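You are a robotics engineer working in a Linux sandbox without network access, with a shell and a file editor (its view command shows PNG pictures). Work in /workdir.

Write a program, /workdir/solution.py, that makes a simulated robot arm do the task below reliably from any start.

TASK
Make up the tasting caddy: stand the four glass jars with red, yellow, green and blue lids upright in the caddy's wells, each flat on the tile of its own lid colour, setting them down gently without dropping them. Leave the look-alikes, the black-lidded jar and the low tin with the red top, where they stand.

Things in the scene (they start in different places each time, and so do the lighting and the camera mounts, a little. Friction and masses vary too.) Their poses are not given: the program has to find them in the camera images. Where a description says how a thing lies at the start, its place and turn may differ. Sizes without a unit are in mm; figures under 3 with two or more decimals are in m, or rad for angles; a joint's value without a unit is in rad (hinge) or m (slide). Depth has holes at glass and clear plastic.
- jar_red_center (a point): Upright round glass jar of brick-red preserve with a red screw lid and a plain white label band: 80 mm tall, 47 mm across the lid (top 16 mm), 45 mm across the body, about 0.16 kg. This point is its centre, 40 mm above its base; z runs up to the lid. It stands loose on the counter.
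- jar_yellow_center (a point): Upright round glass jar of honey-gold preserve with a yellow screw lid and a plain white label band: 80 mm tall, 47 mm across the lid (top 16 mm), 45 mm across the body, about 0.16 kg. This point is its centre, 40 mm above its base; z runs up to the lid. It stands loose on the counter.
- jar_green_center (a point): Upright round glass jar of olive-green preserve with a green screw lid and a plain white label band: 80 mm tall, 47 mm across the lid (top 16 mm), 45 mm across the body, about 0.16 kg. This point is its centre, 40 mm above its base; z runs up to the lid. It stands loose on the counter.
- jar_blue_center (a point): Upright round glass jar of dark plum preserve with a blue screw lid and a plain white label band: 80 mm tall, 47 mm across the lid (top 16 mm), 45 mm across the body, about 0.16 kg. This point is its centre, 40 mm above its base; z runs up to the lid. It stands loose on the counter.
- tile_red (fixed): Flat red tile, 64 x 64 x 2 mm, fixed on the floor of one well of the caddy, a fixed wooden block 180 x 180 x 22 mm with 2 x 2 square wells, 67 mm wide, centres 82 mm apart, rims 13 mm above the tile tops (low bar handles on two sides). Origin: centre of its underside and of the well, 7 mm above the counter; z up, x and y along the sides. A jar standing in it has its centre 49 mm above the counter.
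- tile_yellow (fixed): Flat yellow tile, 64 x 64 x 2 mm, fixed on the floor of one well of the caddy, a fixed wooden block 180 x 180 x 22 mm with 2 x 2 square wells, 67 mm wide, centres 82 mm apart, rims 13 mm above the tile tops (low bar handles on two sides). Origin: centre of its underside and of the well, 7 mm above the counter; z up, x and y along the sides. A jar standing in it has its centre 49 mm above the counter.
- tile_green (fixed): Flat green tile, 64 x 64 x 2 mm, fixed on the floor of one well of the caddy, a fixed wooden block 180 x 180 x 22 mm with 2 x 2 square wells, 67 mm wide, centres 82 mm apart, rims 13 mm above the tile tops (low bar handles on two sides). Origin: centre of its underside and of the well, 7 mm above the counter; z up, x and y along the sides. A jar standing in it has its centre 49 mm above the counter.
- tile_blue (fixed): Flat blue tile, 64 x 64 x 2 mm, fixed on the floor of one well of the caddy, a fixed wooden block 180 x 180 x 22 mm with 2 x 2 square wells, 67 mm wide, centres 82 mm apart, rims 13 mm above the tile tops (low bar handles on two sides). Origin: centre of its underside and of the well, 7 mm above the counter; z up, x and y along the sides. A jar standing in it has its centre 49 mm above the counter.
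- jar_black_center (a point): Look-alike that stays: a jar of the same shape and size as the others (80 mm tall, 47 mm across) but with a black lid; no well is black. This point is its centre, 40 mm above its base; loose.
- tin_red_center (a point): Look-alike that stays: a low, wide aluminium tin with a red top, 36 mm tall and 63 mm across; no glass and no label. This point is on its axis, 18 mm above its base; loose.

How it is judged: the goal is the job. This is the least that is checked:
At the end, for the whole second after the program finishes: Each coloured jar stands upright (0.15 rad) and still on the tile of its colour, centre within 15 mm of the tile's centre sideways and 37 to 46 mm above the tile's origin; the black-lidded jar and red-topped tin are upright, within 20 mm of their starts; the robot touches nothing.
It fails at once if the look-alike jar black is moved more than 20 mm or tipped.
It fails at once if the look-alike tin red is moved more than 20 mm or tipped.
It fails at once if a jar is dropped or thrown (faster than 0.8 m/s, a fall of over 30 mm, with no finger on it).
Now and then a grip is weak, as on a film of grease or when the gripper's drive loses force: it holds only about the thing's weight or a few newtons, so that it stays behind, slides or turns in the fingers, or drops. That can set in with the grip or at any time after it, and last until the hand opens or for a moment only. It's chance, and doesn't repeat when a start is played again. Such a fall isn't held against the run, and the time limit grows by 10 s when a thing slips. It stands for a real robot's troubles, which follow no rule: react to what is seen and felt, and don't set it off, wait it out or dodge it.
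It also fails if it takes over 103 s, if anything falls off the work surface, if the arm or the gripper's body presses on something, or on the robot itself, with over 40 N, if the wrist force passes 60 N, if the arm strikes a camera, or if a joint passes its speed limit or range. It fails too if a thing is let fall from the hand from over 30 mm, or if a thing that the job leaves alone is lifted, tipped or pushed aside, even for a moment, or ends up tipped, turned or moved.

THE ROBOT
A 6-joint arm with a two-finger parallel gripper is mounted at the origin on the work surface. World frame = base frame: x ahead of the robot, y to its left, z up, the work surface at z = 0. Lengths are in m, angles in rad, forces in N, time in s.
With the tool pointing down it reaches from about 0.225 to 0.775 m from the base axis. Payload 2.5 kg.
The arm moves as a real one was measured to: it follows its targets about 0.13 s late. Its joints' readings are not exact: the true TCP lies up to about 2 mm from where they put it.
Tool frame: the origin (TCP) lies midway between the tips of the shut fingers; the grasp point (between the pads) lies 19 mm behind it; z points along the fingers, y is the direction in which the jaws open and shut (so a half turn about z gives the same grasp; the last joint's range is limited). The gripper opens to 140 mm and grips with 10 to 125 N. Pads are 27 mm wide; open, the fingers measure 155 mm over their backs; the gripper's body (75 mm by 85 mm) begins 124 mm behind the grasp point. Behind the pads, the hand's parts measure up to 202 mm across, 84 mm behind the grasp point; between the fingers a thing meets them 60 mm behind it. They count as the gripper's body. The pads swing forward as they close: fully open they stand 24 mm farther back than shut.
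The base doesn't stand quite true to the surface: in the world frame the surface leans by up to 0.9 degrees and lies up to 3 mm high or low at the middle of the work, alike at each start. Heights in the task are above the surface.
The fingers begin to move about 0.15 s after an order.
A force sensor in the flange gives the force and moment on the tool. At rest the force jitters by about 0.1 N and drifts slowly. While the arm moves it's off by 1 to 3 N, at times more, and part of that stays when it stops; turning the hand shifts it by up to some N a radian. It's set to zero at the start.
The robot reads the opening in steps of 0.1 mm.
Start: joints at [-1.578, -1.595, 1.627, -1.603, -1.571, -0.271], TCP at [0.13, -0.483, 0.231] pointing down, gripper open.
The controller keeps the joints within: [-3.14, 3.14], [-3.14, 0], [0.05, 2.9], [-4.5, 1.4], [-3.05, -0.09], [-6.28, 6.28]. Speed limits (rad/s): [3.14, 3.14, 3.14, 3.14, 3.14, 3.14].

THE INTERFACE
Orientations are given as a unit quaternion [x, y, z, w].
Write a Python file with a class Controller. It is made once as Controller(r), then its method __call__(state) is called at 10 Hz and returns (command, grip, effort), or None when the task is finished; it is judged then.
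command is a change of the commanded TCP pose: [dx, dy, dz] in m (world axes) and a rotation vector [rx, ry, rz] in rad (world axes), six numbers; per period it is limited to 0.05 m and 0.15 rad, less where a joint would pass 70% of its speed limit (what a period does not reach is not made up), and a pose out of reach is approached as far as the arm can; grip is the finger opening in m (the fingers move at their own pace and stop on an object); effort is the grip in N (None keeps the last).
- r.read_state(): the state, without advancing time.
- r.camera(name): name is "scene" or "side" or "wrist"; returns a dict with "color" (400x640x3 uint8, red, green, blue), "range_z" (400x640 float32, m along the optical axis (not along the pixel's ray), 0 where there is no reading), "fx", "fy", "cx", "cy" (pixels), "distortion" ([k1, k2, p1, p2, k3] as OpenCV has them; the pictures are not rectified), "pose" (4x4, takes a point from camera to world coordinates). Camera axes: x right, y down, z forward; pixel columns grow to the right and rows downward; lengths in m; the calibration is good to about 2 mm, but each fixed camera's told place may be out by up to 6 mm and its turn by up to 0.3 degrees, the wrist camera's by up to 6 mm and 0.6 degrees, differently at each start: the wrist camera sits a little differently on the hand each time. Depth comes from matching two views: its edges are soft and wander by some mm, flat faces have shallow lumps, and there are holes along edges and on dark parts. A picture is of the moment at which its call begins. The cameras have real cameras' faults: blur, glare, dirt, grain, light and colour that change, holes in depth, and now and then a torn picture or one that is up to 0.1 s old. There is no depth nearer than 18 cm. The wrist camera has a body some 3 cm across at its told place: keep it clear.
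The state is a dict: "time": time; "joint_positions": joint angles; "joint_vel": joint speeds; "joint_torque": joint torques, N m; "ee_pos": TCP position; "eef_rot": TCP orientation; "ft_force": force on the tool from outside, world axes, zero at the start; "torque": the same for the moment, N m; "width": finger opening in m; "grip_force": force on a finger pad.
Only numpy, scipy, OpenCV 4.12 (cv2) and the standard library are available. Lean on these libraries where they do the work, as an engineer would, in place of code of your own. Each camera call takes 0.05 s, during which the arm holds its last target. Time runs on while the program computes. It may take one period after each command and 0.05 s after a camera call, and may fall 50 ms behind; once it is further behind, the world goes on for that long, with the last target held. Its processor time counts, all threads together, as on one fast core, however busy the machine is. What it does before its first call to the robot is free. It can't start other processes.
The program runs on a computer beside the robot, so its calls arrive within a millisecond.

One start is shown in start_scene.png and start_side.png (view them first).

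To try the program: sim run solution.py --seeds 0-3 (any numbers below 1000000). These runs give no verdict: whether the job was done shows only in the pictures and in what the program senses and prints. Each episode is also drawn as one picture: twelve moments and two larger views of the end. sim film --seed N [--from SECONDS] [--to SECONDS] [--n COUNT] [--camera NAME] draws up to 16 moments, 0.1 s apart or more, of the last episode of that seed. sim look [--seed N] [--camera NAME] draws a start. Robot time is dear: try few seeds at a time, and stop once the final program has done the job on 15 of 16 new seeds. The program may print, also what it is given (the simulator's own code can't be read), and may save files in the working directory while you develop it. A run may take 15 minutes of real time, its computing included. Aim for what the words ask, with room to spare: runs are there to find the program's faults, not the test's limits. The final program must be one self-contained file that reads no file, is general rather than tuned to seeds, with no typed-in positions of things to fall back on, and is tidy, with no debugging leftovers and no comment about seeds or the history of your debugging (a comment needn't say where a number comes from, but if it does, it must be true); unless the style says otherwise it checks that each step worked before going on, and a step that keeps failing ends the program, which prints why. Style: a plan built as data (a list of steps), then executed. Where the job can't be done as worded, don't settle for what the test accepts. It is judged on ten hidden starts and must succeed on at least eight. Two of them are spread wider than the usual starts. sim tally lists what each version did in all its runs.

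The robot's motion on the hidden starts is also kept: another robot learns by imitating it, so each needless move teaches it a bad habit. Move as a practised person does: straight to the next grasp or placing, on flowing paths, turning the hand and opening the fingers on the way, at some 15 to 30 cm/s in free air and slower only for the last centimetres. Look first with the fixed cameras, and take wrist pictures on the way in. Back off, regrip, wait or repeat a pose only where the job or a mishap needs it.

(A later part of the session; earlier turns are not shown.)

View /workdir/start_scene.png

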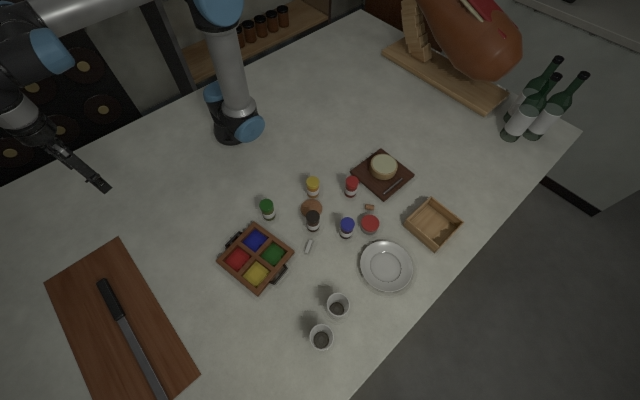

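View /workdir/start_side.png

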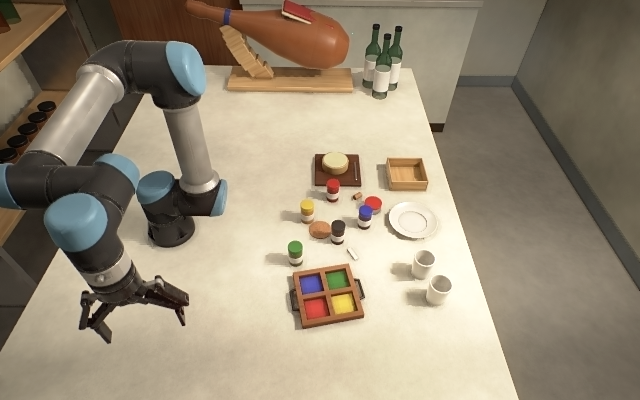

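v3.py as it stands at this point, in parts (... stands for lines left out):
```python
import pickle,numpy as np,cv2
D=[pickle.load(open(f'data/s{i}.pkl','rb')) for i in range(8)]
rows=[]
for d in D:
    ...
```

```bash
cd /workdir; cat > solution.py <<'E'
"""Make up the tasting caddy: stand four jars on the tiles of their lid colours.

The fixed cameras survey the counter, the job is laid out as a list of steps, and the steps are
executed one by one. Shapes are found in depth and named by colour. Wrist pictures taken on the
way in refine each goal and show how the jar sits in the fingers. A step that fails puts recovery
steps at the head of the plan.

Units are m, rad, s and N. All places are in the counter frame: the world frame, leant and lifted
so that the counter is z = 0.
"""
import functools
import itertools
from collections import Counter
from typing import NamedTuple

import cv2
import numpy as np
from scipy import ndimage, optimize, spatial, special
from scipy.spatial.transform import Rotation

cv2.setNumThreads(1)

# The things.
HUES = {"red": 0.0, "yellow": 0.9, "green": 2.0, "blue": -2.1}
COLOURS = tuple(HUES)
JAR_HEIGHT, JAR_RADIUS, LID_HEIGHT = 0.080, 0.0235, 0.016
TIN_HEIGHT, TIN_RADIUS = 0.036, 0.0315
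CADDY_HALF, WELL_HALF, WELL_OFFSET = 0.090, 0.0335, 0.041
RIM_TOP, TILE_TOP = 0.022, 0.009
WELLS = WELL_OFFSET * np.array([[1, 1], [-1, 1], [-1, -1], [1, -1]])

# The robot.
PERIOD = 0.1
FULL_OPENING, PAD_SWING, PAD_HALF, PAD_THICKNESS = 0.140, 0.024, 0.0135, 0.0075
WRIST_LENGTH, WRIST_REACH = 0.35, (0.23, 0.775)

# The manner of working.
GRIP_DEPTH = 0.033                       # fingertips below the top of the lid
PICK_OPENING, RELEASE_OPENING = 0.078, 0.068
EFFORT, FIRM_EFFORT = 25.0, 60.0
SPEED, CREEP_SPEED, TURN_SPEED = 0.28, 0.008, 1.1
SPEED_UP, SLOW_DOWN, CORNERING = 0.6, 0.35, 1.0
BLEND = 0.035                            # how far before and after a corner its rounding reaches
HEADROOM = 0.028                         # kept above whatever is passed over
TOUCH_FORCE, BUMP_FORCE = 2.0, 10.0
MAX_FAILURES = 4                         # per jar

UP = np.array([0.0, 0.0, 1.0])
CELL = 0.004
GRID = np.moveaxis(np.mgrid[0.10:0.90:CELL, -0.66:0.66:CELL], 0, -1)


class Step(NamedTuple):
    action: str
    colour: str = None


class StepFailed(Exception):
    """A step did not have its effect; `colour` names the jar that needs another try, if any."""

    def __init__(self, reason, colour=None):
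        super().__init__(reason)
        self.colour = colour


# ------------------------------------------------------------------------------------ geometry

class Pose(NamedTuple):
    pos: np.ndarray
    rot: Rotation

    def inv(self):
        return Pose(-self.rot.inv().apply(self.pos), self.rot.inv())


class Jar(NamedTuple):
    """The middle of the lid's top, and the unit axis from base to lid."""
    top: np.ndarray
    axis: np.ndarray

    @property
    def base(self):
        return self.top - JAR_HEIGHT * self.axis

    @property
    def centre(self):
        return self.top - JAR_HEIGHT / 2 * self.axis

    @property
    def tilt(self):
        return angle_between(self.axis, UP)

    def moved(self, pose):
        return Jar(pose.pos + pose.rot.apply(self.top), pose.rot.apply(self.axis))

    def distance(self, points):
        """Signed distance of points from the jar's surface."""
        offset = points - self.centre
        along = abs(offset @ self.axis) - JAR_HEIGHT / 2
        across = norm(np.cross(offset, self.axis)) - JAR_RADIUS
        return box_distance(np.stack([along, across], -1))


def norm(v):
    return np.linalg.norm(v, axis=-1)


def unit(v):
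    return v / norm(v)[..., None]


def limited(v, size):
    return v * min(1.0, size / max(norm(v), 1e-12))


def angle_between(a, b):
    return np.arccos(np.clip(a @ b, -1, 1))


def swing(a, b):
    """The shortest rotation that takes direction a to direction b."""
    return Rotation.align_vectors([b], [a])[0]


def turned(xy, angle):
    c, s = np.cos(angle), np.sin(angle)
    return xy @ np.array([[c, s], [-s, c]])


def at_height(xy, z):
    return np.concatenate([xy, np.broadcast_to(z, xy.shape[:-1])[..., None]], -1)


def square(half, step):
    n = round(half / step)
    return step * np.moveaxis(np.mgrid[-n:n + 1, -n:n + 1], 0, -1)


def box_distance(excess):
    """Signed distance from a box, given how far each coordinate exceeds the box's half size."""
    return norm(np.maximum(excess, 0)) + np.minimum(excess.max(-1), 0)


def cells(points):
    """Indices into a map on GRID; points beyond it fall on its border."""
    ij = np.rint((points[..., :2] - GRID[0, 0]) / CELL).astype(int)
    return tuple(np.moveaxis(np.clip(ij, 0, np.array(GRID.shape[:2]) - 1), -1, 0))


def grown(heights, radius):
    return cv2.dilate(heights, (norm(square(radius, CELL)) <= radius).astype(np.uint8))


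def add_disc(heights, top, radius):
    patch = square(radius, CELL)
    index = cells(top[:2] + patch[norm(patch) <= radius])
    heights[index] = np.maximum(heights[index], top[2])


# ---------------------------------------------------------------------------------- perception

@functools.cache
def pixel_rays(shape, fx, fy, cx, cy, distortion):
    pixels = np.indices(shape)[::-1].reshape(2, -1).T.astype(float)
    matrix = np.array([[fx, 0, cx], [0, fy, cy], [0, 0, 1]])
    rays = cv2.undistortPoints(pixels[:, None], matrix, np.array(distortion))
    return at_height(rays.reshape(*shape, 2), 1.0)


class View:
    """One picture, or the median of several from the same place, with a point for each pixel."""

    def __init__(self, shots):
        shot = shots[0]
        rgb, self.depth = (np.median([s[key] for s in shots], 0) if len(shots) > 1 else shot[key]
                           for key in ("color", "range_z"))
        self.rgb = rgb.astype(np.float32)
        self.valid = self.depth > 0
        self.focal, self.middle = (shot["fx"], shot["fy"]), (shot["cx"], shot["cy"])
        self.distortion = tuple(shot["distortion"])
        rays = pixel_rays(self.depth.shape, *self.focal, *self.middle, self.distortion)
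        self.local = rays * self.depth[..., None]
        told = np.array(shot["pose"])
        self.told = Pose(told[:3, 3], Rotation.from_matrix(told[:3, :3]))

    def placed(self, pose):
        """Puts the camera at `pose` and scales the colours so that the counter is white."""
        self.pose = pose
        self.points = self.local @ pose.rot.as_matrix().T + pose.pos
        counter = (self.valid & (abs(self.points[..., 2]) < 0.03))[::4, ::4]
        self.rgb /= np.maximum(np.median(self.rgb[::4, ::4][counter], 0), 1) if counter.any() else 255
        return self

    def sample(self, image, points):
        """The image's values where the points appear."""
        local = (points - self.pose.pos) @ self.pose.rot.as_matrix()
        flat = local[..., :2] / local[..., 2:]
        r2 = (flat ** 2).sum(-1, keepdims=True)
        k1, k2, _, _, k3 = self.distortion
        pixels = flat * (1 + r2 * (k1 + r2 * (k2 + r2 * k3))) * self.focal + self.middle
        pixels = pixels.astype(np.float32).reshape(-1, points.shape[-2], 2)
        return cv2.remap(image, pixels, None, cv2.INTER_LINEAR).reshape(points.shape[:-1] + image.shape[2:])

    def counter_plane(self):
        """The counter's normal and its height at the origin, by this camera's told pose."""
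        p = self.told.rot.apply(self.local[::2, ::2].reshape(-1, 3)) + self.told.pos
        p = p[(abs(p[:, 2]) < 0.03) & (p[:, 0] > 0.1) & (norm(p) < 0.8)]
        middle, normal = fit_plane(p, UP, (0.02, 0.01, 0.006, 0.005))
        return normal, middle @ normal


def fit_plane(points, normal, tolerances):
    """A point on, and the normal of, the plane near `normal` that most of the points lie on."""
    middle = np.median(points, 0)
    for tolerance in tolerances:
        inliers = points[abs((points - middle) @ normal) < tolerance]
        if len(inliers) < 20:
            break
        middle, thinnest = inliers.mean(0), np.linalg.eigh(np.cov(inliers.T))[1][:, 0]
        normal = thinnest * np.sign(thinnest @ normal)
    return middle, normal


def likeness(rgb, colour):
    """How strongly balanced colours show the hue: about 0.3 for a lid, 0 for grey, less for others."""
    r, g, b = np.moveaxis(rgb, -1, 0)
    chroma = (r - (g + b) / 2 + 0.866j * (g - b)) / (rgb.max(-1) + 0.5) * np.exp(-1j * HUES[colour])
    return chroma.real - 1.5 * abs(chroma.imag)


def patch_likeness(views, spot, colour):
    patch = spot + at_height(square(0.009, 0.003).reshape(-1, 2), 0.0)
    return np.mean([likeness(np.median(v.sample(v.rgb, patch), 0), colour) for v in views])


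def name_colours(views, spots):
    """Gives each colour the index of its own spot."""
    scores = [[patch_likeness(views, spot, colour) for spot in spots] for colour in COLOURS]
    return dict(zip(COLOURS, optimize.linear_sum_assignment(scores, maximize=True)[1]))


def find_discs(views, height, radius):
    """The centres of the free-standing level discs of this height and radius."""
    level = 0
    for view in views:
        near = np.where(view.valid, np.exp(-((view.points[..., 2] - height) / 0.01) ** 2), 0.4)
        level += view.sample(near.astype(np.float32), at_height(GRID, height)) / len(views)
    rim = norm(square(radius + 0.016, CELL)) - radius
    inside, outside = rim < -0.003, (rim > 0.006) & (rim < 0.016)
    score = cv2.filter2D(level, -1, inside / inside.sum() - outside / outside.sum())
    return at_height(GRID[(score == ndimage.maximum_filter(score, 15)) & (score > 0.45)], height)


def height_map(views, without):
    """The height of everything low on the counter, leaving out the given jars and their blur."""
    heights = np.zeros(GRID.shape[:2], np.float32)
    for view in views:
        z = view.points[..., 2]
        points = view.points[view.valid & (z > 0.008) & (z < 0.12)]
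        points = points[norm(points[:, :2]) > WRIST_REACH[0]]
        rays = unit(points - view.pose.pos)
        keep = np.ones(len(points), bool)
        for jar in without:
            for spot in np.linspace(jar.base, jar.top, 4) - view.pose.pos:
                keep &= spot @ spot - (rays @ spot) ** 2 > (JAR_RADIUS + 0.012) ** 2
        np.maximum.at(heights, cells(points[keep]), points[keep, 2].astype(np.float32))
    return cv2.medianBlur(cv2.morphologyEx(heights, cv2.MORPH_CLOSE, np.ones((3, 3))), 3)


def caddy_relief(xy, blur):
    """The caddy's height at places in its own frame."""
    block = special.expit(-box_distance(abs(xy) - CADDY_HALF) / blur)
    well = special.expit(-box_distance(abs(abs(xy) - WELL_OFFSET) - WELL_HALF) / blur)
    return RIM_TOP * block - (RIM_TOP - TILE_TOP) * well


def find_caddy(heights):
    """The caddy's rough (x, y, z, yaw) in a height map, or None."""
    low = np.where(heights > RIM_TOP + 0.015, 0, heights)
    patch = square(CADDY_HALF + 0.018, CELL)
    best, caddy = 0.55, None
    for yaw in np.radians(np.arange(-45, 45, 5)):
        template = caddy_relief(turned(patch, -yaw), 0.002).astype(np.float32)
        _, score, _, (j, i) = cv2.minMaxLoc(cv2.matchTemplate(low, template, cv2.TM_CCOEFF_NORMED))
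        if score > best:
            best, caddy = score, np.r_[GRID[i, j] - patch[0, 0], 0, yaw]
    return caddy


def fit_caddy(view, guess):
    """The caddy's (x, y, z, yaw) fitted to a view's depth, or None if too little of it shows."""
    points = view.points[view.valid & (view.points[..., 2] < RIM_TOP + 0.015)]
    points = points[abs(turned(points[:, :2] - guess[:2], -guess[3])).max(-1) < CADDY_HALF + 0.025]
    covered = np.zeros(GRID.shape[:2], bool)
    covered[cells(points)] = True
    if covered.sum() * CELL ** 2 < 0.008:
        return None
    points = points[::1 + len(points) // 2000]

    def misfit(caddy, blur):
        return caddy_relief(turned(points[:, :2] - caddy[:2], -caddy[3]), blur) + caddy[2] - points[:, 2]

    caddy = guess
    for blur in (0.004, 0.0015):
        fit = optimize.least_squares(misfit, caddy, args=(blur,), loss="soft_l1", f_scale=0.002,
                                     x_scale=(1, 1, 1, 10), ftol=1e-3, max_nfev=12)
        caddy = fit.x
    plausible = norm((caddy - guess)[:2]) < 0.02 and abs(caddy[3] - guess[3]) < 0.12
    return caddy if plausible and np.median(abs(fit.fun)) < 0.003 else None


def fit_lid(view, guess, leeway):
    """The jar whose lid a wrist view shows near `guess` (within `leeway` along its axis), or None."""
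    points = view.points[::2, ::2][view.valid[::2, ::2]]
    points = points[abs((points - guess.top) @ guess.axis) < leeway]
    patch, lid = square(0.048, 0.001), norm(square(JAR_RADIUS, 0.001)) <= JAR_RADIUS
    top, axis = guess
    for _ in range(2):
        face = points[norm(np.cross(points - top, axis)) < 0.018]
        if len(face) < 40:
            return None
        middle, axis = fit_plane(face, axis, (0.006, 0.003, 0.002))
        plane = middle + at_height(patch, 0.0) @ swing(UP, axis).as_matrix().T
        valid = view.sample(view.valid.astype(np.float32), plane) > 0.99
        flush = valid & (abs((view.sample(view.points, plane) - middle) @ axis) < 0.004)
        if flush.sum() < 0.25 * lid.sum():
            return None
        rgb = view.sample(view.rgb, plane)
        paint = np.median(rgb[flush], 0)
        alike = norm(rgb - paint) < 0.1 + 0.35 * np.ptp(paint)
        evidence = np.where(valid, 2.0 * flush - 1, alike - 0.5)
        _, score, _, (j, i) = cv2.minMaxLoc(cv2.filter2D(evidence, -1, lid / lid.sum()))
        top = plane[i, j]
    return Jar(top, axis) if score > 0.45 and flush.sum() < 1.6 * lid.sum() else None


def fit_stray_jar(view, heights, colour):
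    """The jar of this colour, lying any way, among what stands above the known heights; or None."""
    z = view.points[..., 2]
    new = view.valid & (z > grown(heights, 0.006)[cells(view.points)] + 0.01) & (z < 0.115)
    new &= (norm(view.points[..., :2]) > WRIST_REACH[0]) & (norm(view.points[..., :2]) < 0.9)
    hue = np.where(new, likeness(view.rgb, colour), 0)
    strength = ndimage.gaussian_filter(np.maximum(hue, 0), 0.004 * view.focal[0] / view.pose.pos[2])
    if strength.max() < 0.05:
        return None
    peak = view.points[new][strength[new].argmax()]
    new &= norm(view.points - peak) < JAR_HEIGHT + 0.01
    points, hue = view.points[new], hue[new]
    lid = points[(hue > 0.6 * strength.max()) & (norm(points - peak) < 2 * JAR_RADIUS)]
    if len(points) < 40 or len(lid) < 5:
        return None
    points, lid = points[::1 + len(points) // 400], lid[::1 + len(lid) // 100]

    def misfit(x):
        jar = Jar(x[:3], unit(x[3:]))
        off_lid = np.maximum((jar.top - lid) @ jar.axis - LID_HEIGHT, 0)
        sunk = min(min(jar.top[2], jar.base[2]) - JAR_RADIUS * np.sin(jar.tilt) + 0.004, 0)
        return np.r_[jar.distance(points), off_lid, np.full(30, sunk), norm(x[3:]) - 1]

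    axes = [UP] + [np.array([np.cos(a), np.sin(a), 0]) for a in np.arange(6) * np.pi / 3]
    fit = min((optimize.least_squares(misfit, np.r_[lid.mean(0) + 0.01 * (axis - UP), axis], loss="cauchy",
                                      f_scale=0.003, x_scale=(1, 1, 1, 20, 20, 20), ftol=1e-3, max_nfev=25)
               for axis in axes), key=lambda result: result.cost)
    return Jar(fit.x[:3], unit(fit.x[3:])) if np.median(abs(fit.fun[:len(points)])) < 0.004 else None


def mount_error(view, tool):
    """The wrist camera's shift from its told place, in tool axes, from the open pads' dark outline."""
    y, z = FULL_OPENING / 2, -PAD_SWING
    back = y + PAD_THICKNESS
    corners = np.array([[PAD_HALF, back, z - 0.02], [PAD_HALF, back, z], [PAD_HALF, y, z],
                        [-PAD_HALF, y, z], [-PAD_HALF, y, z - 0.02]])
    outline = np.concatenate([np.linspace(a, b, 10)[1:-1] for a, b in itertools.pairwise(corners)])
    outward = 0.001 * np.repeat([[1, 0, 0], [1, 0, 0], [0, -1, 0], [-1, 0, 0]], 8, 0)
    outline, outward = (np.vstack([half, half * [1, -1, 1]]) for half in (outline, outward))
    grey = cv2.GaussianBlur(view.rgb.mean(-1), (0, 0), 1)
    shift = np.zeros(3)
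    for step in (0.0012, 0.0003):
        shifts = shift + step * np.mgrid[-8:9, -8:9, -5:6].reshape(3, -1).T
        outer, inner = (view.sample(grey, (outline + side - shifts[:, None]) @ tool.rot.as_matrix().T + tool.pos)
                        for side in (outward, -outward))
        contrast = np.tanh(2 * (outer - inner)).mean(1)
        shift = shifts[contrast.argmax()]
    return shift if contrast.max() > 0.15 else np.zeros(3)


class Scene:
    """What is known of the counter: the four jars, the caddy, and the heights of all that stays."""

    def __init__(self, views):
        lids = find_discs(views, JAR_HEIGHT, JAR_RADIUS)
        if len(lids) < len(COLOURS):
            raise StepFailed(f"only {len(lids)} jars are to be seen")
        names = name_colours(views, lids)
        self.jars = {colour: Jar(lids[i], UP) for colour, i in names.items()}
        self.fixtures = height_map(views, [Jar(lid, UP) for lid in lids])

        rough = find_caddy(self.fixtures)
        if rough is None:
            raise StepFailed("the caddy is not to be seen")
        fits = [fit for view in views if (fit := fit_caddy(view, rough)) is not None]
        self.caddy_sightings = [np.mean(fits or [rough], 0) * [1, 1, 0, 1]]
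        self.well_of = name_colours(views, self.wells)

        relief = caddy_relief(turned(GRID - self.caddy[:2], -self.caddy[3]), 0.001)
        self.fixtures = np.maximum(self.fixtures, relief.astype(np.float32))
        for lid in np.delete(lids, list(names.values()), 0):
            add_disc(self.fixtures, lid, JAR_RADIUS + CELL)
        for tin in find_discs(views, TIN_HEIGHT, TIN_RADIUS):
            add_disc(self.fixtures, tin, TIN_RADIUS + CELL)

    @property
    def caddy(self):
        return np.median(self.caddy_sightings[-7:], 0)

    @property
    def wells(self):
        return self.caddy[:3] + at_height(turned(WELLS, self.caddy[3]), TILE_TOP)

    def home(self, colour):
        """The jar as it should end up."""
        return Jar(self.wells[self.well_of[colour]] + JAR_HEIGHT * UP, UP)

    def is_home(self, colour):
        jar = self.jars[colour]
        error = jar.top - self.home(colour).top
        return norm(error[:2]) < 0.011 and abs(error[2]) < 0.006 and jar.tilt < 0.12

    def obstacles(self, besides=None, done=()):
        """The height map with all jars but one in it, those in `done` taken to be in their wells."""
        heights = self.fixtures.copy()
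        for colour in set(COLOURS) - {besides}:
            jar = self.home(colour) if colour in done else self.jars[colour]
            for spot in np.linspace(jar.base, jar.top, 5):
                add_disc(heights, spot + JAR_RADIUS * np.sin(jar.tilt) * UP, JAR_RADIUS)
        return heights


# ------------------------------------------------------------------------------------ planning

class Load(NamedTuple):
    """What travels: its radius with room to spare, its reach below the TCP, its lowest cruising height."""
    radius: float
    hang: float
    cruise: float


EMPTY_HAND = Load(0.065, 0.0, 0.130)
HANGING_JAR = Load(0.045, JAR_HEIGHT - GRIP_DEPTH, 0.055)
LEANING_HAND = Load(0.120, 0.05, 0.120)


def track(start, goal, heights, load):
    """The best gently bowed way between two places: its cost, and TCP points at the heights it needs."""
    t = np.linspace(0, 1, 80)[:, None]
    span = (goal - start)[:2]
    bows = square(0.21, 0.03).reshape(-1, 2) * min(1.0, norm(span) / 0.35)
    aside = bows @ np.hstack([3 * t * (1 - t) ** 2, 3 * t ** 2 * (1 - t)]).T
    ways = start[:2] + t * span + aside[..., None] * turned(span, np.pi / 2) / max(norm(span), 1e-6)
    needed = np.maximum(grown(heights, load.radius)[cells(ways)] + HEADROOM, load.cruise)
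    cost = norm(np.diff(ways, axis=1)).sum(1) + 1.5 * needed.max(1) + needed.mean(1)
    best = cost.argmin()
    return cost[best], at_height(ways[best], needed[best] + load.hang)


def route(start, goal, heights, load):
    """A flowing path that rises from `start`, clears the obstacles and comes straight down on `goal`."""
    _, way = track(start, goal, heights, load)
    if norm((goal - start)[:2]) < 0.012:
        return rounded([start, goal])
    way[[0, -1], 2] = np.maximum(way[[0, -1], 2], [start[2], goal[2]])
    index = np.arange(len(way))
    hull = spatial.ConvexHull(np.vstack([np.c_[index, way[:, 2]], [[0, -1], [index[-1], -1]]])).vertices
    hull = np.sort(hull[hull < len(way)])
    way[:, 2] = np.interp(index, hull, way[hull, 2])
    return rounded([start, *way, goal])


def arc_length(path):
    return np.r_[0, np.cumsum(norm(np.diff(path, axis=0)) + 1e-9)]


def resampled(path, marks, wanted):
    return np.stack([np.interp(wanted, marks, column) for column in np.transpose(path)], -1)


def rounded(corners):
    """Dense points along a polyline, with its corners rounded and its ends kept."""
    marks = arc_length(corners)
    path = resampled(corners, marks, np.linspace(0, marks[-1], 300))
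    n = int(np.clip(len(path) * BLEND / marks[-1], 1, len(path) // 3))
    padded = np.pad(path, ((n, n), (0, 0)), "reflect", reflect_type="odd")
    return ndimage.uniform_filter1d(padded, 2 * n + 1, axis=0)[n:-n]


def schedule(path, start_rot, goal_rot):
    """A (pose, distance left) for each period along the path; the hand turns while it crosses over."""
    s, ground = arc_length(path), arc_length(path[:, :2])
    crossed = ground / ground[-1] if ground[-1] > 0.012 else s / s[-1]
    share = crossed ** 2 * (3 - 2 * crossed)
    turn = (goal_rot * start_rot.inv()).as_rotvec()
    bend = norm(np.gradient(np.gradient(path, s, axis=0), s, axis=0))
    cap = np.minimum(np.sqrt(CORNERING / (bend + 1e-6)), TURN_SPEED / (norm(turn) * np.gradient(share, s) + 1e-6))
    cap = np.r_[0, np.minimum(cap[1:-1], SPEED), 0]
    gap = s[:, None] - s
    speed = np.sqrt((cap ** 2 + 2 * np.maximum(SPEED_UP * gap, -SLOW_DOWN * gap)).min(1))
    times = np.r_[0, np.cumsum(2 * np.diff(s) / (speed[1:] + speed[:-1]))]
    ticks = np.linspace(0, times[-1], int(times[-1] / PERIOD) + 2)[1:]
    return [(Pose(row[:3], Rotation.from_rotvec(row[3] * turn) * start_rot), s[-1] - row[4])
            for row in resampled(np.c_[path, share, s], times, ticks)]


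def hand_points(opening):
    """Points on the pads, links, body and camera, in the tool frame."""
    back = opening / 2 + PAD_THICKNESS
    behind = np.r_[0:0.15:0.01, 0.15:0.30:0.025]
    half_x = np.interp(behind, [0.05, 0.07, 0.135, 0.14], [PAD_HALF, 0.02, 0.02, 0.04])
    half_y = np.interp(behind, [0.035, 0.10, 0.17], [back, back + 0.04, 0.045])
    points = [np.c_[i * half_x, j * half_y, -behind] for i in (-1, 0, 1) for j in (-1, 1)]
    points += [np.c_[i * half_x, j * half_y, -behind][behind > 0.075] for i in (-1, 1) for j in (-0.5, 0, 0.5)]
    return np.vstack(points + [[0.085, 0.0, -0.205], [0.085, 0.03, -0.205]])


def roomiest(poses, heights, opening, now):
    """The reachable pose that leaves the hand room and needs little turning from `now`, or None."""
    near = norm(GRID - poses[0].pos[:2]) < 0.3
    columns = [at_height(GRID[tall], heights[tall] - drop) for drop in np.arange(0, 0.08, 0.01)
               for tall in [near & (heights - drop > 0.012)]]
    hand = hand_points(opening)
    points = np.array([pose.pos + pose.rot.apply(hand) for pose in poses])
    room = spatial.cKDTree(np.vstack(columns)).query(points, distance_upper_bound=0.03)[0].min(1)
    room = np.minimum(room, 0.024)
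    wrist = np.array([norm((pose.pos - WRIST_LENGTH * pose.rot.apply(UP))[:2]) for pose in poses])
    turning = np.array([(pose.rot * now.inv()).magnitude() for pose in poses])
    possible = (wrist > WRIST_REACH[0]) & (wrist < WRIST_REACH[1]) & (room > 0.005) & (points[..., 2].min(1) > 0.002)
    return poses[np.where(possible, room - 0.007 * turning, -np.inf).argmax()] if possible.any() else None


def spins(axis, rot):
    return [Rotation.from_rotvec(angle * axis) * rot for angle in np.radians(np.arange(-180, 180, 10))]


def lid_grasps(jar, now):
    """Grasps along the jar's axis, around its lid."""
    aligned = swing(now.apply(UP), -jar.axis) * now
    return [Pose(jar.top - GRIP_DEPTH * jar.axis, rot) for rot in spins(jar.axis, aligned)]


def body_grasps(jar):
    """Grasps across a fallen jar, leaning over its lid so that the hand can stand it up."""
    across = unit(np.cross(UP, jar.axis))
    above = np.cross(jar.axis, across)
    poses = []
    for lean, side in itertools.product(np.radians([45, 30, 15]), (across, -across)):
        along = -np.cos(lean) * above - np.sin(lean) * jar.axis
        rot = Rotation.from_matrix(np.c_[np.cross(side, along), side, along])
        poses.append(Pose(jar.centre + 0.01 * along, rot))
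    return poses


def setting_down(held, rot, tile):
    """The tool pose nearest `rot` that stands the held jar (given in the tool frame) on the tile."""
    rot = swing(rot.apply(held.axis), UP) * rot
    return Pose(tile - rot.apply(held.base), rot)


def make_plan(scene, start):
    """The job as a list of steps, with the jars in the order that makes the least travel."""
    @functools.cache
    def carry(colour, done):
        return track(scene.jars[colour].top, scene.home(colour).top, scene.obstacles(colour, done), HANGING_JAR)[0]

    def travel(order):
        origins = [start] + [scene.home(colour).top for colour in order]
        return sum(norm(scene.jars[colour].top - origins[i]) + carry(colour, frozenset(order[:i]))
                   for i, colour in enumerate(order))

    order = min(itertools.permutations(COLOURS), key=travel)
    return [Step(action, colour) for colour in order for action in ("pick", "place")] + [Step("inspect")]


def mend_plan(plan, colour):
    """The rest of the plan, beginning with a fresh try at this jar."""
    retry = [Step(action, colour) for action in ("find", "pick", "place")]
    return retry + [step for step in plan if step.colour != colour]


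# ----------------------------------------------------------------------------------- execution

class Robot:
    """The arm and its cameras, in the counter frame. Its generators yield one command per period."""

    def __init__(self, r):
        self.r = r
        self.counter = Pose(np.zeros(3), Rotation.identity())
        self.mount = np.zeros(3)
        self.fixed_poses = {}
        self.target = None
        self.opening, self.effort = FULL_OPENING, EFFORT

    @property
    def state(self):
        return self.r.read_state()

    @property
    def tool(self):
        state = self.state
        return self.on_counter(Pose(np.array(state["ee_pos"]), Rotation.from_quat(state["eef_rot"])))

    @property
    def force(self):
        return np.array(self.state["ft_force"])

    def on_counter(self, pose):
        back = self.counter.rot.inv()
        return Pose(back.apply(pose.pos - self.counter.pos), back * pose.rot)

    def calibrate(self):
        """Finds the counter, levels the fixed cameras on it and trues the wrist camera. Returns the fixed views."""
        views = {name: View([self.r.camera(name) for _ in range(3)]) for name in ("scene", "side")}
        normals, lifts = zip(*(view.counter_plane() for view in views.values()))
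        self.counter = Pose(np.mean(lifts) * UP, swing(UP, np.mean(normals, 0)))
        for (name, view), normal, lift in zip(views.items(), normals, lifts):
            pos = at_height(self.on_counter(view.told).pos[:2], view.told.pos @ normal - lift)
            self.fixed_poses[name] = Pose(pos, swing(normal, UP) * view.told.rot)
        self.target = self.tool
        self.mount = self.mount + mount_error(self.wrist_view(), self.target)
        return [view.placed(self.fixed_poses[name]) for name, view in views.items()]

    def fixed_views(self):
        return (View([self.r.camera(name)]).placed(pose) for name, pose in self.fixed_poses.items())

    def wrist_view(self):
        """A wrist picture; its `tool` is the tool's pose when it was taken."""
        tool = self.tool
        view = View([self.r.camera("wrist")])
        view.tool, told = tool, self.on_counter(view.told)
        return view.placed(Pose(told.pos + tool.rot.apply(self.mount), told.rot))

    def command(self, pose=None):
        """The command that moves the target to `pose`, or holds it."""
        pose = pose or self.target
        change = [pose.pos - self.target.pos, (pose.rot * self.target.rot.inv()).as_rotvec()]
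        self.target = pose
        return self.counter.rot.apply(change).ravel(), self.opening, self.effort

    def follow(self, path, rot, aim=None):
        """Runs along a path. Returns True at its end, or False after giving way to a bump.

        `aim(left)` is asked each period for the latest goal, and the path is eased over to it.
        """
        shift, twist, free = np.zeros(3), np.zeros(3), self.force
        for pose, left in schedule(path, self.target.rot, rot):
            goal = aim(left) if aim else Pose(path[-1], rot)
            wanted_shift, wanted_twist = goal.pos - path[-1], (goal.rot * rot.inv()).as_rotvec()
            while True:
                if min(norm(self.force - free), norm(self.force)) > BUMP_FORCE:
                    yield self.command(self.tool)
                    return False
                shift = shift + limited(wanted_shift - shift, 0.008)
                twist = twist + limited(wanted_twist - twist, 0.035)
                yield self.command(Pose(pose.pos + shift, Rotation.from_rotvec(twist) * pose.rot))
                if norm(wanted_shift - shift) < 0.001 and norm(wanted_twist - twist) < 0.01:
                    break
        return True

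    def settle(self):
        """Waits for the arm to come to rest, and takes its pose as the target."""
        for _ in range(10):
            yield self.command()
            if abs(np.array(self.state["joint_vel"])).max() < 0.01:
                break
        self.target = self.tool

    def touch_down(self, reach):
        """Creeps down until the load is taken, or by `reach` at most."""
        free = [self.force[2]]
        for _ in range(round(reach / (CREEP_SPEED * PERIOD))):
            yield self.command(Pose(self.target.pos - CREEP_SPEED * PERIOD * UP, self.target.rot))
            if self.force[2] > min(np.median(free) + TOUCH_FORCE, BUMP_FORCE):
                yield self.command(Pose(at_height(self.target.pos[:2], self.tool.pos[2]), self.target.rot))
                return
            free.append(self.force[2])

    def close(self):
        self.opening, self.effort = 0.0, EFFORT
        for _ in range(9):
            yield self.command()
            if self.holds_jar() and self.state["grip_force"] > 0.6 * EFFORT:
                return True
        return False

    def open(self, opening):
        self.opening = opening
        for _ in range(10):
            if self.state["width"] > opening - 0.008:
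                return
            yield self.command()

    def holds_jar(self):
        return abs(self.state["width"] - 2 * JAR_RADIUS) < 0.007


class Milestones:
    """Distances from a goal; `passed` is true once for each as the hand comes nearer."""

    def __init__(self, *distances):
        self.ahead = distances

    def passed(self, left):
        before, self.ahead = self.ahead, [d for d in self.ahead if d < left]
        return len(self.ahead) < len(before)


class Controller:
    def __init__(self, r):
        self.robot = Robot(r)
        self.scene = None
        self.held = None                 # the jar in the fingers, in the tool frame
        self.plan = [Step("survey")]
        self.commands = self.execute()

    def __call__(self, state):
        return next(self.commands, None)

    def execute(self):
        failures = Counter()
        while self.plan:
            step = self.plan[0]
            try:
                action = getattr(self, step.action)
                yield from action(step.colour) if step.colour else action()
                self.plan.pop(0)
            except StepFailed as failure:
                print(f"{self.robot.state['time']:.1f} s: {step.action} failed: {failure}")
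                failures[failure.colour] += 1
                if failures[failure.colour] > MAX_FAILURES:
                    print(f"Giving up after {failures[failure.colour]} failed tries: {failure}")
                    return
                if failure.colour:
                    self.plan = mend_plan(self.plan, failure.colour)
        print("All four jars stand on their tiles.")

    def survey(self):
        """Looks with the fixed cameras and lays out the rest of the plan."""
        self.scene = Scene(self.robot.calibrate())
        self.plan += make_plan(self.scene, self.robot.target.pos)
        yield self.robot.command()

    def pick(self, colour):
        """Reaches for the jar and grips it."""
        robot, scene = self.robot, self.scene
        if scene.is_home(colour):
            return
        jar, now = scene.jars[colour], robot.target
        fallen = jar.tilt > 0.8
        grasps = body_grasps(jar) if fallen else lid_grasps(jar, now.rot)
        grasp = roomiest(grasps, scene.obstacles(colour), PICK_OPENING, now.rot)
        if grasp is None:
            raise StepFailed(f"the hand cannot get at the {colour} jar", colour)
        looks = Milestones() if fallen else Milestones(0.095, 0.07, 0.045)
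        tops = [jar.top]

        def aim(left):
            if norm(robot.target.pos - now.pos) > GRIP_DEPTH or left < 0.1:
                robot.opening = PICK_OPENING
            if looks.passed(left):
                if seen := fit_lid(robot.wrist_view(), scene.jars[colour], 0.025):
                    tops.append(seen.top)
                    scene.jars[colour] = Jar(np.median(tops, 0), jar.axis)
                elif not looks.ahead and len(tops) == 1:
                    raise StepFailed(f"the {colour} jar is not where it was", colour)
            return Pose(grasp.pos + scene.jars[colour].top - jar.top, grasp.rot)

        if not (yield from self.travel(grasp, scene.obstacles(), EMPTY_HAND, aim)):
            raise StepFailed(f"the hand met something on its way to the {colour} jar", colour)
        if not (yield from robot.close()):
            raise StepFailed(f"no firm grip on the {colour} jar", colour)
        top, axis = scene.jars[colour].moved(robot.tool.inv())
        self.held = Jar(top * [1, 0, 1], unit(axis * [1, 0, 1]))      # the pads centre it

    def place(self, colour):
        """Carries the held jar to its well, sets it down, lets go and checks how it stands."""
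        robot, scene = self.robot, self.scene
        if self.held is None:
            return
        now, heights = robot.target, scene.obstacles(colour)
        by_lid = self.held.axis[2] < -0.95
        upright = swing(now.rot.apply(self.held.axis), UP) * now.rot
        poses = [setting_down(self.held, rot, scene.home(colour).base) for rot in spins(UP, upright)]
        pose = roomiest(poses, heights, RELEASE_OPENING, now.rot)
        if pose is None:
            raise StepFailed(f"the hand cannot get at the {colour} well", colour)
        looks = Milestones(0.13, 0.085, 0.05, 0.02)
        hover = 0.003 if by_lid else 0.008
        lifted = False

        def goal():
            return setting_down(self.held, pose.rot, scene.home(colour).base + hover * UP)

        def aim(left):
            nonlocal lifted
            if not robot.holds_jar():
                raise StepFailed(f"the {colour} jar slipped out of the fingers", colour)
            scene.jars[colour] = self.held.moved(robot.tool)
            lift_off = not lifted and robot.tool.pos[2] > now.pos[2] + 0.006
            lifted |= lift_off
            if looks.passed(left) or lift_off:
                view = robot.wrist_view()
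                slid = self.watch_held(view) if by_lid else 0.0
                if lift_off and slid > 0.005:
                    raise StepFailed(f"the {colour} jar stays behind", colour)
                if not lift_off and (caddy := fit_caddy(view, scene.caddy)) is not None:
                    scene.caddy_sightings.append(caddy)
            return goal()

        if (yield from self.travel(goal(), heights, HANGING_JAR, aim)):
            yield from robot.touch_down(hover + 0.007)
        elif scene.jars[colour].base[2] > RIM_TOP + 0.01:
            yield from self.rise(robot.target.pos[2] + 0.04)
            raise StepFailed(f"the {colour} jar met something on its way")
        self.held = None
        yield from robot.open(RELEASE_OPENING)
        if not by_lid:
            yield from self.rise(EMPTY_HAND.cruise)
        if not (self.sight_lid(colour, scene.home(colour)) and scene.is_home(colour)):
            raise StepFailed(f"the {colour} jar is not seen flat on its tile", colour)

    def find(self, colour):
        """After a mishap: lets go and finds the jar again, from where the hand is if it can."""
        robot, scene = self.robot, self.scene
        self.held = None
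        yield from robot.open(PICK_OPENING)
        yield from robot.settle()
        spot = scene.jars[colour].centre[:2]
        standing = Jar(at_height(spot, JAR_HEIGHT), UP)
        if self.sight_lid(colour, standing) and scene.jars[colour].tilt < 0.06:
            scene.jars[colour] = Jar(scene.jars[colour].top, UP)
            return

        yield from self.rise(0.16)
        heights = scene.obstacles(colour)
        for view in itertools.chain([robot.wrist_view()], robot.fixed_views()):
            if jar := fit_stray_jar(view, heights, colour):
                spot = jar.centre[:2]
                break
        level = swing(robot.target.rot.apply(UP), -UP) * robot.target.rot
        last = None
        for _ in range(12):
            lookout = at_height(limited(spot - level.apply([0.05, 0, 0])[:2], WRIST_REACH[1] - 0.04), 0.16)
            if last is None or norm(lookout - robot.target.pos) > 0.04:
                yield from robot.follow(rounded([robot.target.pos, lookout]), level)
            yield from robot.settle()
            jar = fit_stray_jar(robot.wrist_view(), heights, colour)
            if jar is None:
                raise StepFailed(f"the {colour} jar is not to be seen", colour)
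            scene.jars[colour], spot = jar, jar.centre[:2]
            if last and norm(jar.centre - last.centre) < 0.002:
                return
            last = jar
        raise StepFailed(f"the {colour} jar does not come to rest", colour)

    def inspect(self):
        """Lifts the hand clear and checks that every well shows its own lid at the right height."""
        yield from self.rise(EMPTY_HAND.cruise + 0.02)
        views = [*self.robot.fixed_views(), self.robot.wrist_view()]
        for colour in COLOURS:
            top = self.scene.home(colour).top
            patch = top + at_height(square(0.012, 0.003), 0.0)
            showing = [v for v in views if (abs(v.sample(v.points, patch)[..., 2] - top[2]) < 0.01).mean() > 0.5]
            if not showing or max(COLOURS, key=lambda c: patch_likeness(showing, top, c)) != colour:
                raise StepFailed(f"the {colour} jar is not seen in its well", colour)

    def travel(self, goal, heights, load, aim):
        now = self.robot.target
        if max(angle_between(pose.rot.apply(UP), -UP) for pose in (now, goal)) > 0.2:
            load = LEANING_HAND
        return self.robot.follow(route(now.pos, goal.pos, heights, load), goal.rot, aim)

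    def rise(self, height):
        pos, rot = self.robot.target
        if height > pos[2] + 0.002:
            yield from self.robot.follow(rounded([pos, at_height(pos[:2], height)]), rot)

    def sight_lid(self, colour, guess):
        """Updates the jar from the wrist camera; a picture that does not show it is taken once more."""
        for _ in range(2):
            if seen := fit_lid(self.robot.wrist_view(), guess, 0.025):
                self.scene.jars[colour] = seen
                return True
        return False

    def watch_held(self, view):
        """Follows the jar in the fingers and grips harder if it has slid. Returns how far it has."""
        seen = fit_lid(view, self.held.moved(view.tool), GRIP_DEPTH)
        if seen is None:
            return 0.0
        top, axis = seen.moved(view.tool.inv())
        slid = top[2] - self.held.top[2]
        if slid > 0.003:
            self.robot.effort = FIRM_EFFORT
        self.held = Jar(top, axis if angle_between(axis, self.held.axis) > 0.08 else self.held.axis)
        return slid
E
cat > t1.py <<'E'
import pickle,time,numpy as np,cv2
from solution import *
np.set_printoptions(precision=1,suppress=True,linewidth=200)
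class Fake:
    def __init__(s,d): s.d=d;s.k=0
    def read_state(s): return s.d['state']
    def camera(s,n): s.k+=1;return s.d[n][s.k%len(s.d[n])]
ims=[]
for i in range(8):
    f=Fake(pickle.load(open(f'data/s{i}.pkl','rb')));c=Controller(f);t=time.process_time();c(None)
    print(i,round(time.process_time()-t,2),c.robot.mount*1e3,c.scene.caddy*1e3,[s.colour for s in c.plan[1::2]])
    H=c.scene.obstacles();im=cv2.resize(cv2.applyColorMap(np.clip((H+.01)/.11*255,0,255).astype('u1'),cv2.COLORMAP_TURBO),None,fx=2,fy=2,interpolation=0);done=[]
    for s in c.plan[1:-1:2]:
        p=route(c.scene.jars[s.colour].top-.033*UP,c.scene.home(s.colour).top-.033*UP,c.scene.obstacles(s.colour,done),HANGING_JAR);done.append(s.colour)
        a,b=cells(p);cv2.polylines(im,[np.c_[b,a].astype('i4')*2],False,(255,255,255) if p[:,2].max()<.12 else (255,0,255))
    ims.append(im)
    if i<2:
        log,pics=pickle.load(open(f'data/e{i}.pkl','rb'))
        for tag,st,shot in pics[3:]:
            f.d={'state':st,'wrist':[shot]};t0=time.process_time();v=c.robot.wrist_view();col=tag.split()[1];t1=time.process_time()
            if tag[0]=='r': j=fit_lid(v,c.scene.jars[col],.025);o=j and ((j.top-c.scene.jars[col].top)*1e3,j.axis*100)
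            else: j=fit_lid(v,Jar(-.035*UP,-UP).moved(v.tool),.033);j=j and j.moved(v.tool.inv());o=j and (j.top*1e3,j.axis*100)
            t2=time.process_time();k=fit_caddy(v,c.scene.caddy)
            print('  ',tag,v.tool.pos*1e3,o,None if k is None else (k-c.scene.caddy)*1e3,np.diff([t0,t1,t2,time.process_time()])*1e3)
cv2.imwrite('a.png',np.vstack([np.hstack(ims[i:i+2]) for i in (0,2,4,6)]))
E
OPENBLAS_NUM_THREADS=1 python3 t1.py
```

View /workdir/a.png

```text
0 0.58 [ 3.9 -1.8  3. ] [ 244.  -500.     0.  -785.4] ['blue', 'red', 'green', 'yellow', None]
   reach red [ 149.8 -447.6  230.5] None None [13.3  1.7 32.8]
   reach red [427.2  -1.8 176.8] None None [16.1  1.6  9.3]
   reach red [455.8  44.4 171.3] None None [13.   9.8 11.2]
   reach red [483.8  89.6 165.3] (array([ 6.5,  0.8, -3.8]), array([ -1.8,  -0.2, 100. ])) None [ 9.  10.1 11.5]
   reach red [505.9 125.4 144.5] (array([ 8.7,  0.8, -4.1]), array([ -1.3,  -0.6, 100. ])) None [10.3 10.5 11.4]
   reach red [512.  135.5 108.1] (array([ 7.2,  1.8, -4.3]), array([ -0.9,  -0.3, 100. ])) None [ 9.1 10.3 11.5]
   reach red [512.1 136.   78. ] (array([ 7. ,  1.8, -4.3]), array([ -1.8,   0.2, 100. ])) None [11.3 11.5 10.9]
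   reach red [512.  136.   57.7] (array([ 6.6,  0.8, -4.3]), array([ -1.6,   0.1, 100. ])) None [ 8.5 10.8 11.1]
   reach red [512.  136.   47.4] (array([ 5.8,  1.6, -4.2]), array([ -1.3,   0.1, 100. ])) None [ 8.9 12.6 12.1]
   carry red [512.  136.   45.5] (array([  0.8,  -0.3, -30.3]), array([  -0.8,    1.6, -100. ])) None [ 9.  11.2 11. ]
   carry red [511.7 136.   54.2] (array([  0.8,  -0.1, -30.3]), array([  -0.2,    1.4, -100. ])) None [10.1 11.9 11.5]
   carry red [511.8 136.   81.2] (array([  1.1,  -1.2, -30.3]), array([  -0.3,    1.4, -100. ])) None [ 9.7 12.  12.3]
   carry red [536.3 244.  190.1] (array([  0. ,  -0.7, -30.3]), array([  -0.4,    1.6, -100. ])) None [ 9.  12.1 15.8]
   carry red [547.8 296.1 190.2] (array([  0.7,  -0.8, -30.4]), array([  -0.5,    0.8, -100. ])) None [ 9.4 11.8 13.1]
   carry red [559.1 346.4 186.7] (array([ -0. ,  -0.3, -30.4]), array([  -0.5,    1.4, -100. ])) None [10.4 12.9 14.9]
   carry red [565.6 377.1 157.4] (array([  0.9,  -0.7, -30.3]), array([  -0.5,    1.2, -100. ])) None [10.2 11.4 11.1]
   carry red [566.3 381.  120.2] (array([  0.7,  -0.6, -30.3]), array([  -0.1,    1.3, -100. ])) None [ 8.5 10.6 11.4]
   carry red [566.2 381.   91.4] (array([ -0.3,   0.7, -30.2]), array([  -0.7,    1.8, -100. ])) None [ 9.2 11.2 11.5]
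   carry red [566.1 381.   71.9] (array([  0.9,  -0.1, -30.3]), array([  -0.9,    1.9, -100. ])) None [ 8.9 11.4 11.7]
   carry red [566.1 380.9  61.9] (array([ -0.1,  -0.3, -30.3]), array([  -0.5,    1.5, -100. ])) None [ 8.2  9.7 10.7]
   reach yellow [566.2 381.   53.2] None None [ 8.1  1.8 10.7]
   reach yellow [566.1 380.9  62.5] None None [ 9.2  1.9 11.8]
   reach yellow [566.1 380.9  90.8] None None [ 9.   1.9 10.8]
   reach yellow [628.3  69.8 160.1] (array([ 4.7,  6.9, -3.1]), array([ -2. ,  -0.9, 100. ])) None [ 9.  10.9 11.9]
   reach yellow [638.9  16.3 160.1] (array([ 5. ,  5.1, -2.9]), array([ -0.9,  -0.5, 100. ])) None [10.8 12.  12.3]
   reach yellow [649.3 -36.2 159.6] (array([ 5. ,  4.7, -2.9]), array([ -2. ,  -0.2, 100. ])) None [10.5 10.9 10.8]
   reach yellow [657.9 -79.2 143.9] (array([ 4.6,  3.5, -2.9]), array([ -1.8,   0. , 100. ])) None [ 9.6 11.1 10.4]
   reach yellow [660.1 -91.6 108.2] (array([ 4. ,  4.1, -2.8]), array([ -0.8,  -0.5, 100. ])) None [ 8.8 10.8 10.4]
   reach yellow [660.1 -92.   78.1] (array([ 3.4,  3.4, -2.7]), array([ -1.3,  -0.3, 100. ])) None [10.8 10.7 10.2]
   reach yellow [660.  -92.   57.7] (array([ 2.4,  4. , -2.8]), array([ -1.8,  -0.1, 100. ])) None [ 9.  11.6 11. ]
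   reach yellow [660.  -92.   47.3] (array([ 3.2,  3.6, -2.7]), array([ -1.7,  -0.4, 100. ])) None [11.5 13.5 11.7]
   carry yellow [660.  -92.   45.5] (array([ -3. ,   0.1, -31.9]), array([  -0.9,    2.6, -100. ])) None [11.  12.7 11.3]
   carry yellow [659.7 -91.9  54.3] (array([ -3.2,  -0.3, -31.9]), array([  -0.2,    1.8, -100. ])) None [10.6 12.7 11.6]
   carry yellow [659.8 -91.9  81.9] (array([ -3.6,   0.1, -31.9]), array([  -0.3,    1.9, -100. ])) None [11.9 13.1 11.4]
1 0.5 [3.  3.6 1.8] [ 248.   408.     0.  -785.4] ['yellow', 'red', 'blue', 'green', None]
   reach red [ 150.5 -448.   234.7] None None [11.3  2.  13.8]
   reach red [457.1  41.5 174.4] None None [11.3 11.9 13.5]
   reach red [485.8  87.6 168.7] (array([-4.4,  5.9, -0. ]), array([ -1.6,  -0.3, 100. ])) None [11.8 15.1 15.7]
   reach red [512.7 130.5 158.3] (array([-3.3,  6.6, -0.4]), array([ -2. ,  -0.6, 100. ])) None [12.3 15.7 16. ]
   reach red [526.6 153.2 126.2] (array([-3.2,  6.5, -0.5]), array([ -0.4,  -0. , 100. ])) None [11.4 15.7 18.4]
   reach red [528.2 156.   91.8] (array([-2.5,  6.2, -0.5]), array([ -0.5,  -0.5, 100. ])) None [13.1 18.8 21. ]
   reach red [528.1 156.   66.5] (array([-3.3,  6. , -0.4]), array([ -0.8,  -0.2, 100. ])) None [16.6 20.3 19.3]
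   reach red [528.  156.   51.3] (array([-2.8,  5.7, -0.3]), array([ -0.8,  -0.2, 100. ])) None [15.6 19.3 17.8]
   carry red [527.9 156.   45.4] (array([ -5.9,  -0.6, -34.9]), array([   0.3,   -1.1, -100. ])) None [12.7 18.9 20.3]
   carry red [527.7 156.   54.3] (array([ -6.6,  -1.3, -34.8]), array([  -0.7,    0. , -100. ])) None [14.1 18.3 18.4]
   carry red [527.8 156.   81.6] (array([ -6.6,  -1.3, -34.8]), array([   0.2,   -0.5, -100. ])) None [13.6 18.6 18.6]
   carry red [ 580.4 -269.6  190. ] (array([ -5.7,  -1.2, -34.8]), array([   0.7,   -0.8, -100. ])) None [13.  18.6 18.4]
   carry red [ 586.9 -322.8  189.8] (array([ -5.9,   0.1, -34.8]), array([   0.4,   -0.8, -100. ])) None [13.1 18.  19. ]
   carry red [ 592.6 -369.2  176.4] (array([ -5.8,  -0.7, -34.8]), array([  -0. ,   -0.8, -100. ])) None [16.1 18.4 16.8]
   carry red [ 594.2 -384.4  138.8] (array([ -6.5,  -0.9, -34.8]), array([   0.4,   -0.6, -100. ])) None [13.4 15.1 17.1]
   carry red [ 594.3 -385.   105.1] (array([ -6.1,   0.1, -34.8]), array([  -0.1,   -0.6, -100. ])) None [12.6 15.5 16.8]
   carry red [ 594.2 -384.9   80.6] (array([ -6.4,  -0.4, -34.7]), array([  -0.4,   -0.2, -100. ])) None [13.4 17.5 18.2]
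   carry red [ 594.1 -384.9   65.8] (array([ -5.4,  -0.7, -34.8]), array([  -0. ,   -0.9, -100. ])) None [10.8 18.  20.5]
   reach yellow [ 594.2 -384.9   53.2] None None [11.9  2.9 18.1]
   reach yellow [ 594.  -384.9   62.5] None None [12.   2.9 16.4]
   reach yellow [ 594.1 -384.9   90.8] None None [12.8  3.2 16.1]
   reach yellow [ 580.2 -337.4  158.4] None None [13.2  3.1 17.1]
   reach yellow [ 564.3 -285.6  160.1] None None [12.2  3.2 17.8]
   reach yellow [ 548.8 -234.4  159.6] (array([-1.3,  1.9,  0.1]), array([  0.7,   1.2, 100. ])) None [12.3 15.4 15.1]
   reach yellow [ 536.4 -192.8  144.1] (array([-1. ,  3.3,  0. ]), array([  1.1,  -0.6, 100. ])) None [10.7 13.1 14.1]
   reach yellow [ 532.4 -180.7  108.3] (array([-2. ,  3.4,  0. ]), array([ -0.7,   0. , 100. ])) None [10.6 12.4 15.8]
   reach yellow [ 532.1 -180.1   78.1] (array([-1.8,  2.7,  0.1]), array([ -0.9,  -0.1, 100. ])) None [10.5 14.5 15.7]
   reach yellow [ 532.  -180.    57.7] (array([-1.4,  3.5,  0.2]), array([ -0.7,  -0.1, 100. ])) None [12.5 16.2 13.9]
   reach yellow [ 532.  -180.    47.2] (array([-1.8,  3.4,  0.3]), array([ -0.7,  -0.1, 100. ])) None [ 9.6 12.7 15.9]
   carry yellow [ 531.9 -180.    45.4] (array([ -2.9,  -1.1, -35.3]), array([   0. ,   -0.6, -100. ])) None [10.9 14.7 18.7]
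   carry yellow [ 531.7 -179.9   54.6] (array([ -3.1,  -1.2, -35.2]), array([   0.9,   -0.3, -100. ])) None [14.4 22.6 17.4]
   carry yellow [ 531.8 -179.9   82.7] (array([ -2.9,  -1.1, -35.2]), array([   0.8,   -0. , -100. ])) None [11.3 16.5 20.9]
   carry yellow [ 537.9 -196.2  175.4] (array([ -2.9,  -1.1, -35.3]), array([   0.1,   -0.4, -100. ])) None [12.6 14.8 16.5]
   carry yellow [ 552.6 -241.8  189.7] (array([ -2.9,  -1.1, -35.2]), array([  -0.6,   -0. , -100. ])) None [10.8 16.3 19.6]
2 0.68 [ 4.5 -1.2 -0.3] [ 212.   452.     0.  -785.4] ['yellow', 'green', 'blue', 'red', None]
3 0.74 [ 0.3 -0.3  5.1] [ 216.  -108.     0.  -785.4] ['yellow', 'green', 'blue', 'red', None]
4 0.74 [-0.9 -0.6 -3.3] [ 216.    88.     0.  -785.4] ['blue', 'yellow', 'green', 'red', None]
5 0.72 [-4.2 -1.5 -0.9] [ 236.   -56.     0.  -785.4] ['red', 'blue', 'green', 'yellow', None]
6 0.68 [ 0.9 -2.1  5.7] [ 248.    12.     0.  -785.4] ['yellow', 'blue', 'red', 'green', None]
7 0.71 [1.2 0.9 3.6] [ 236.   384.     0.  -785.4] ['yellow', 'green', 'blue', 'red', None]
```

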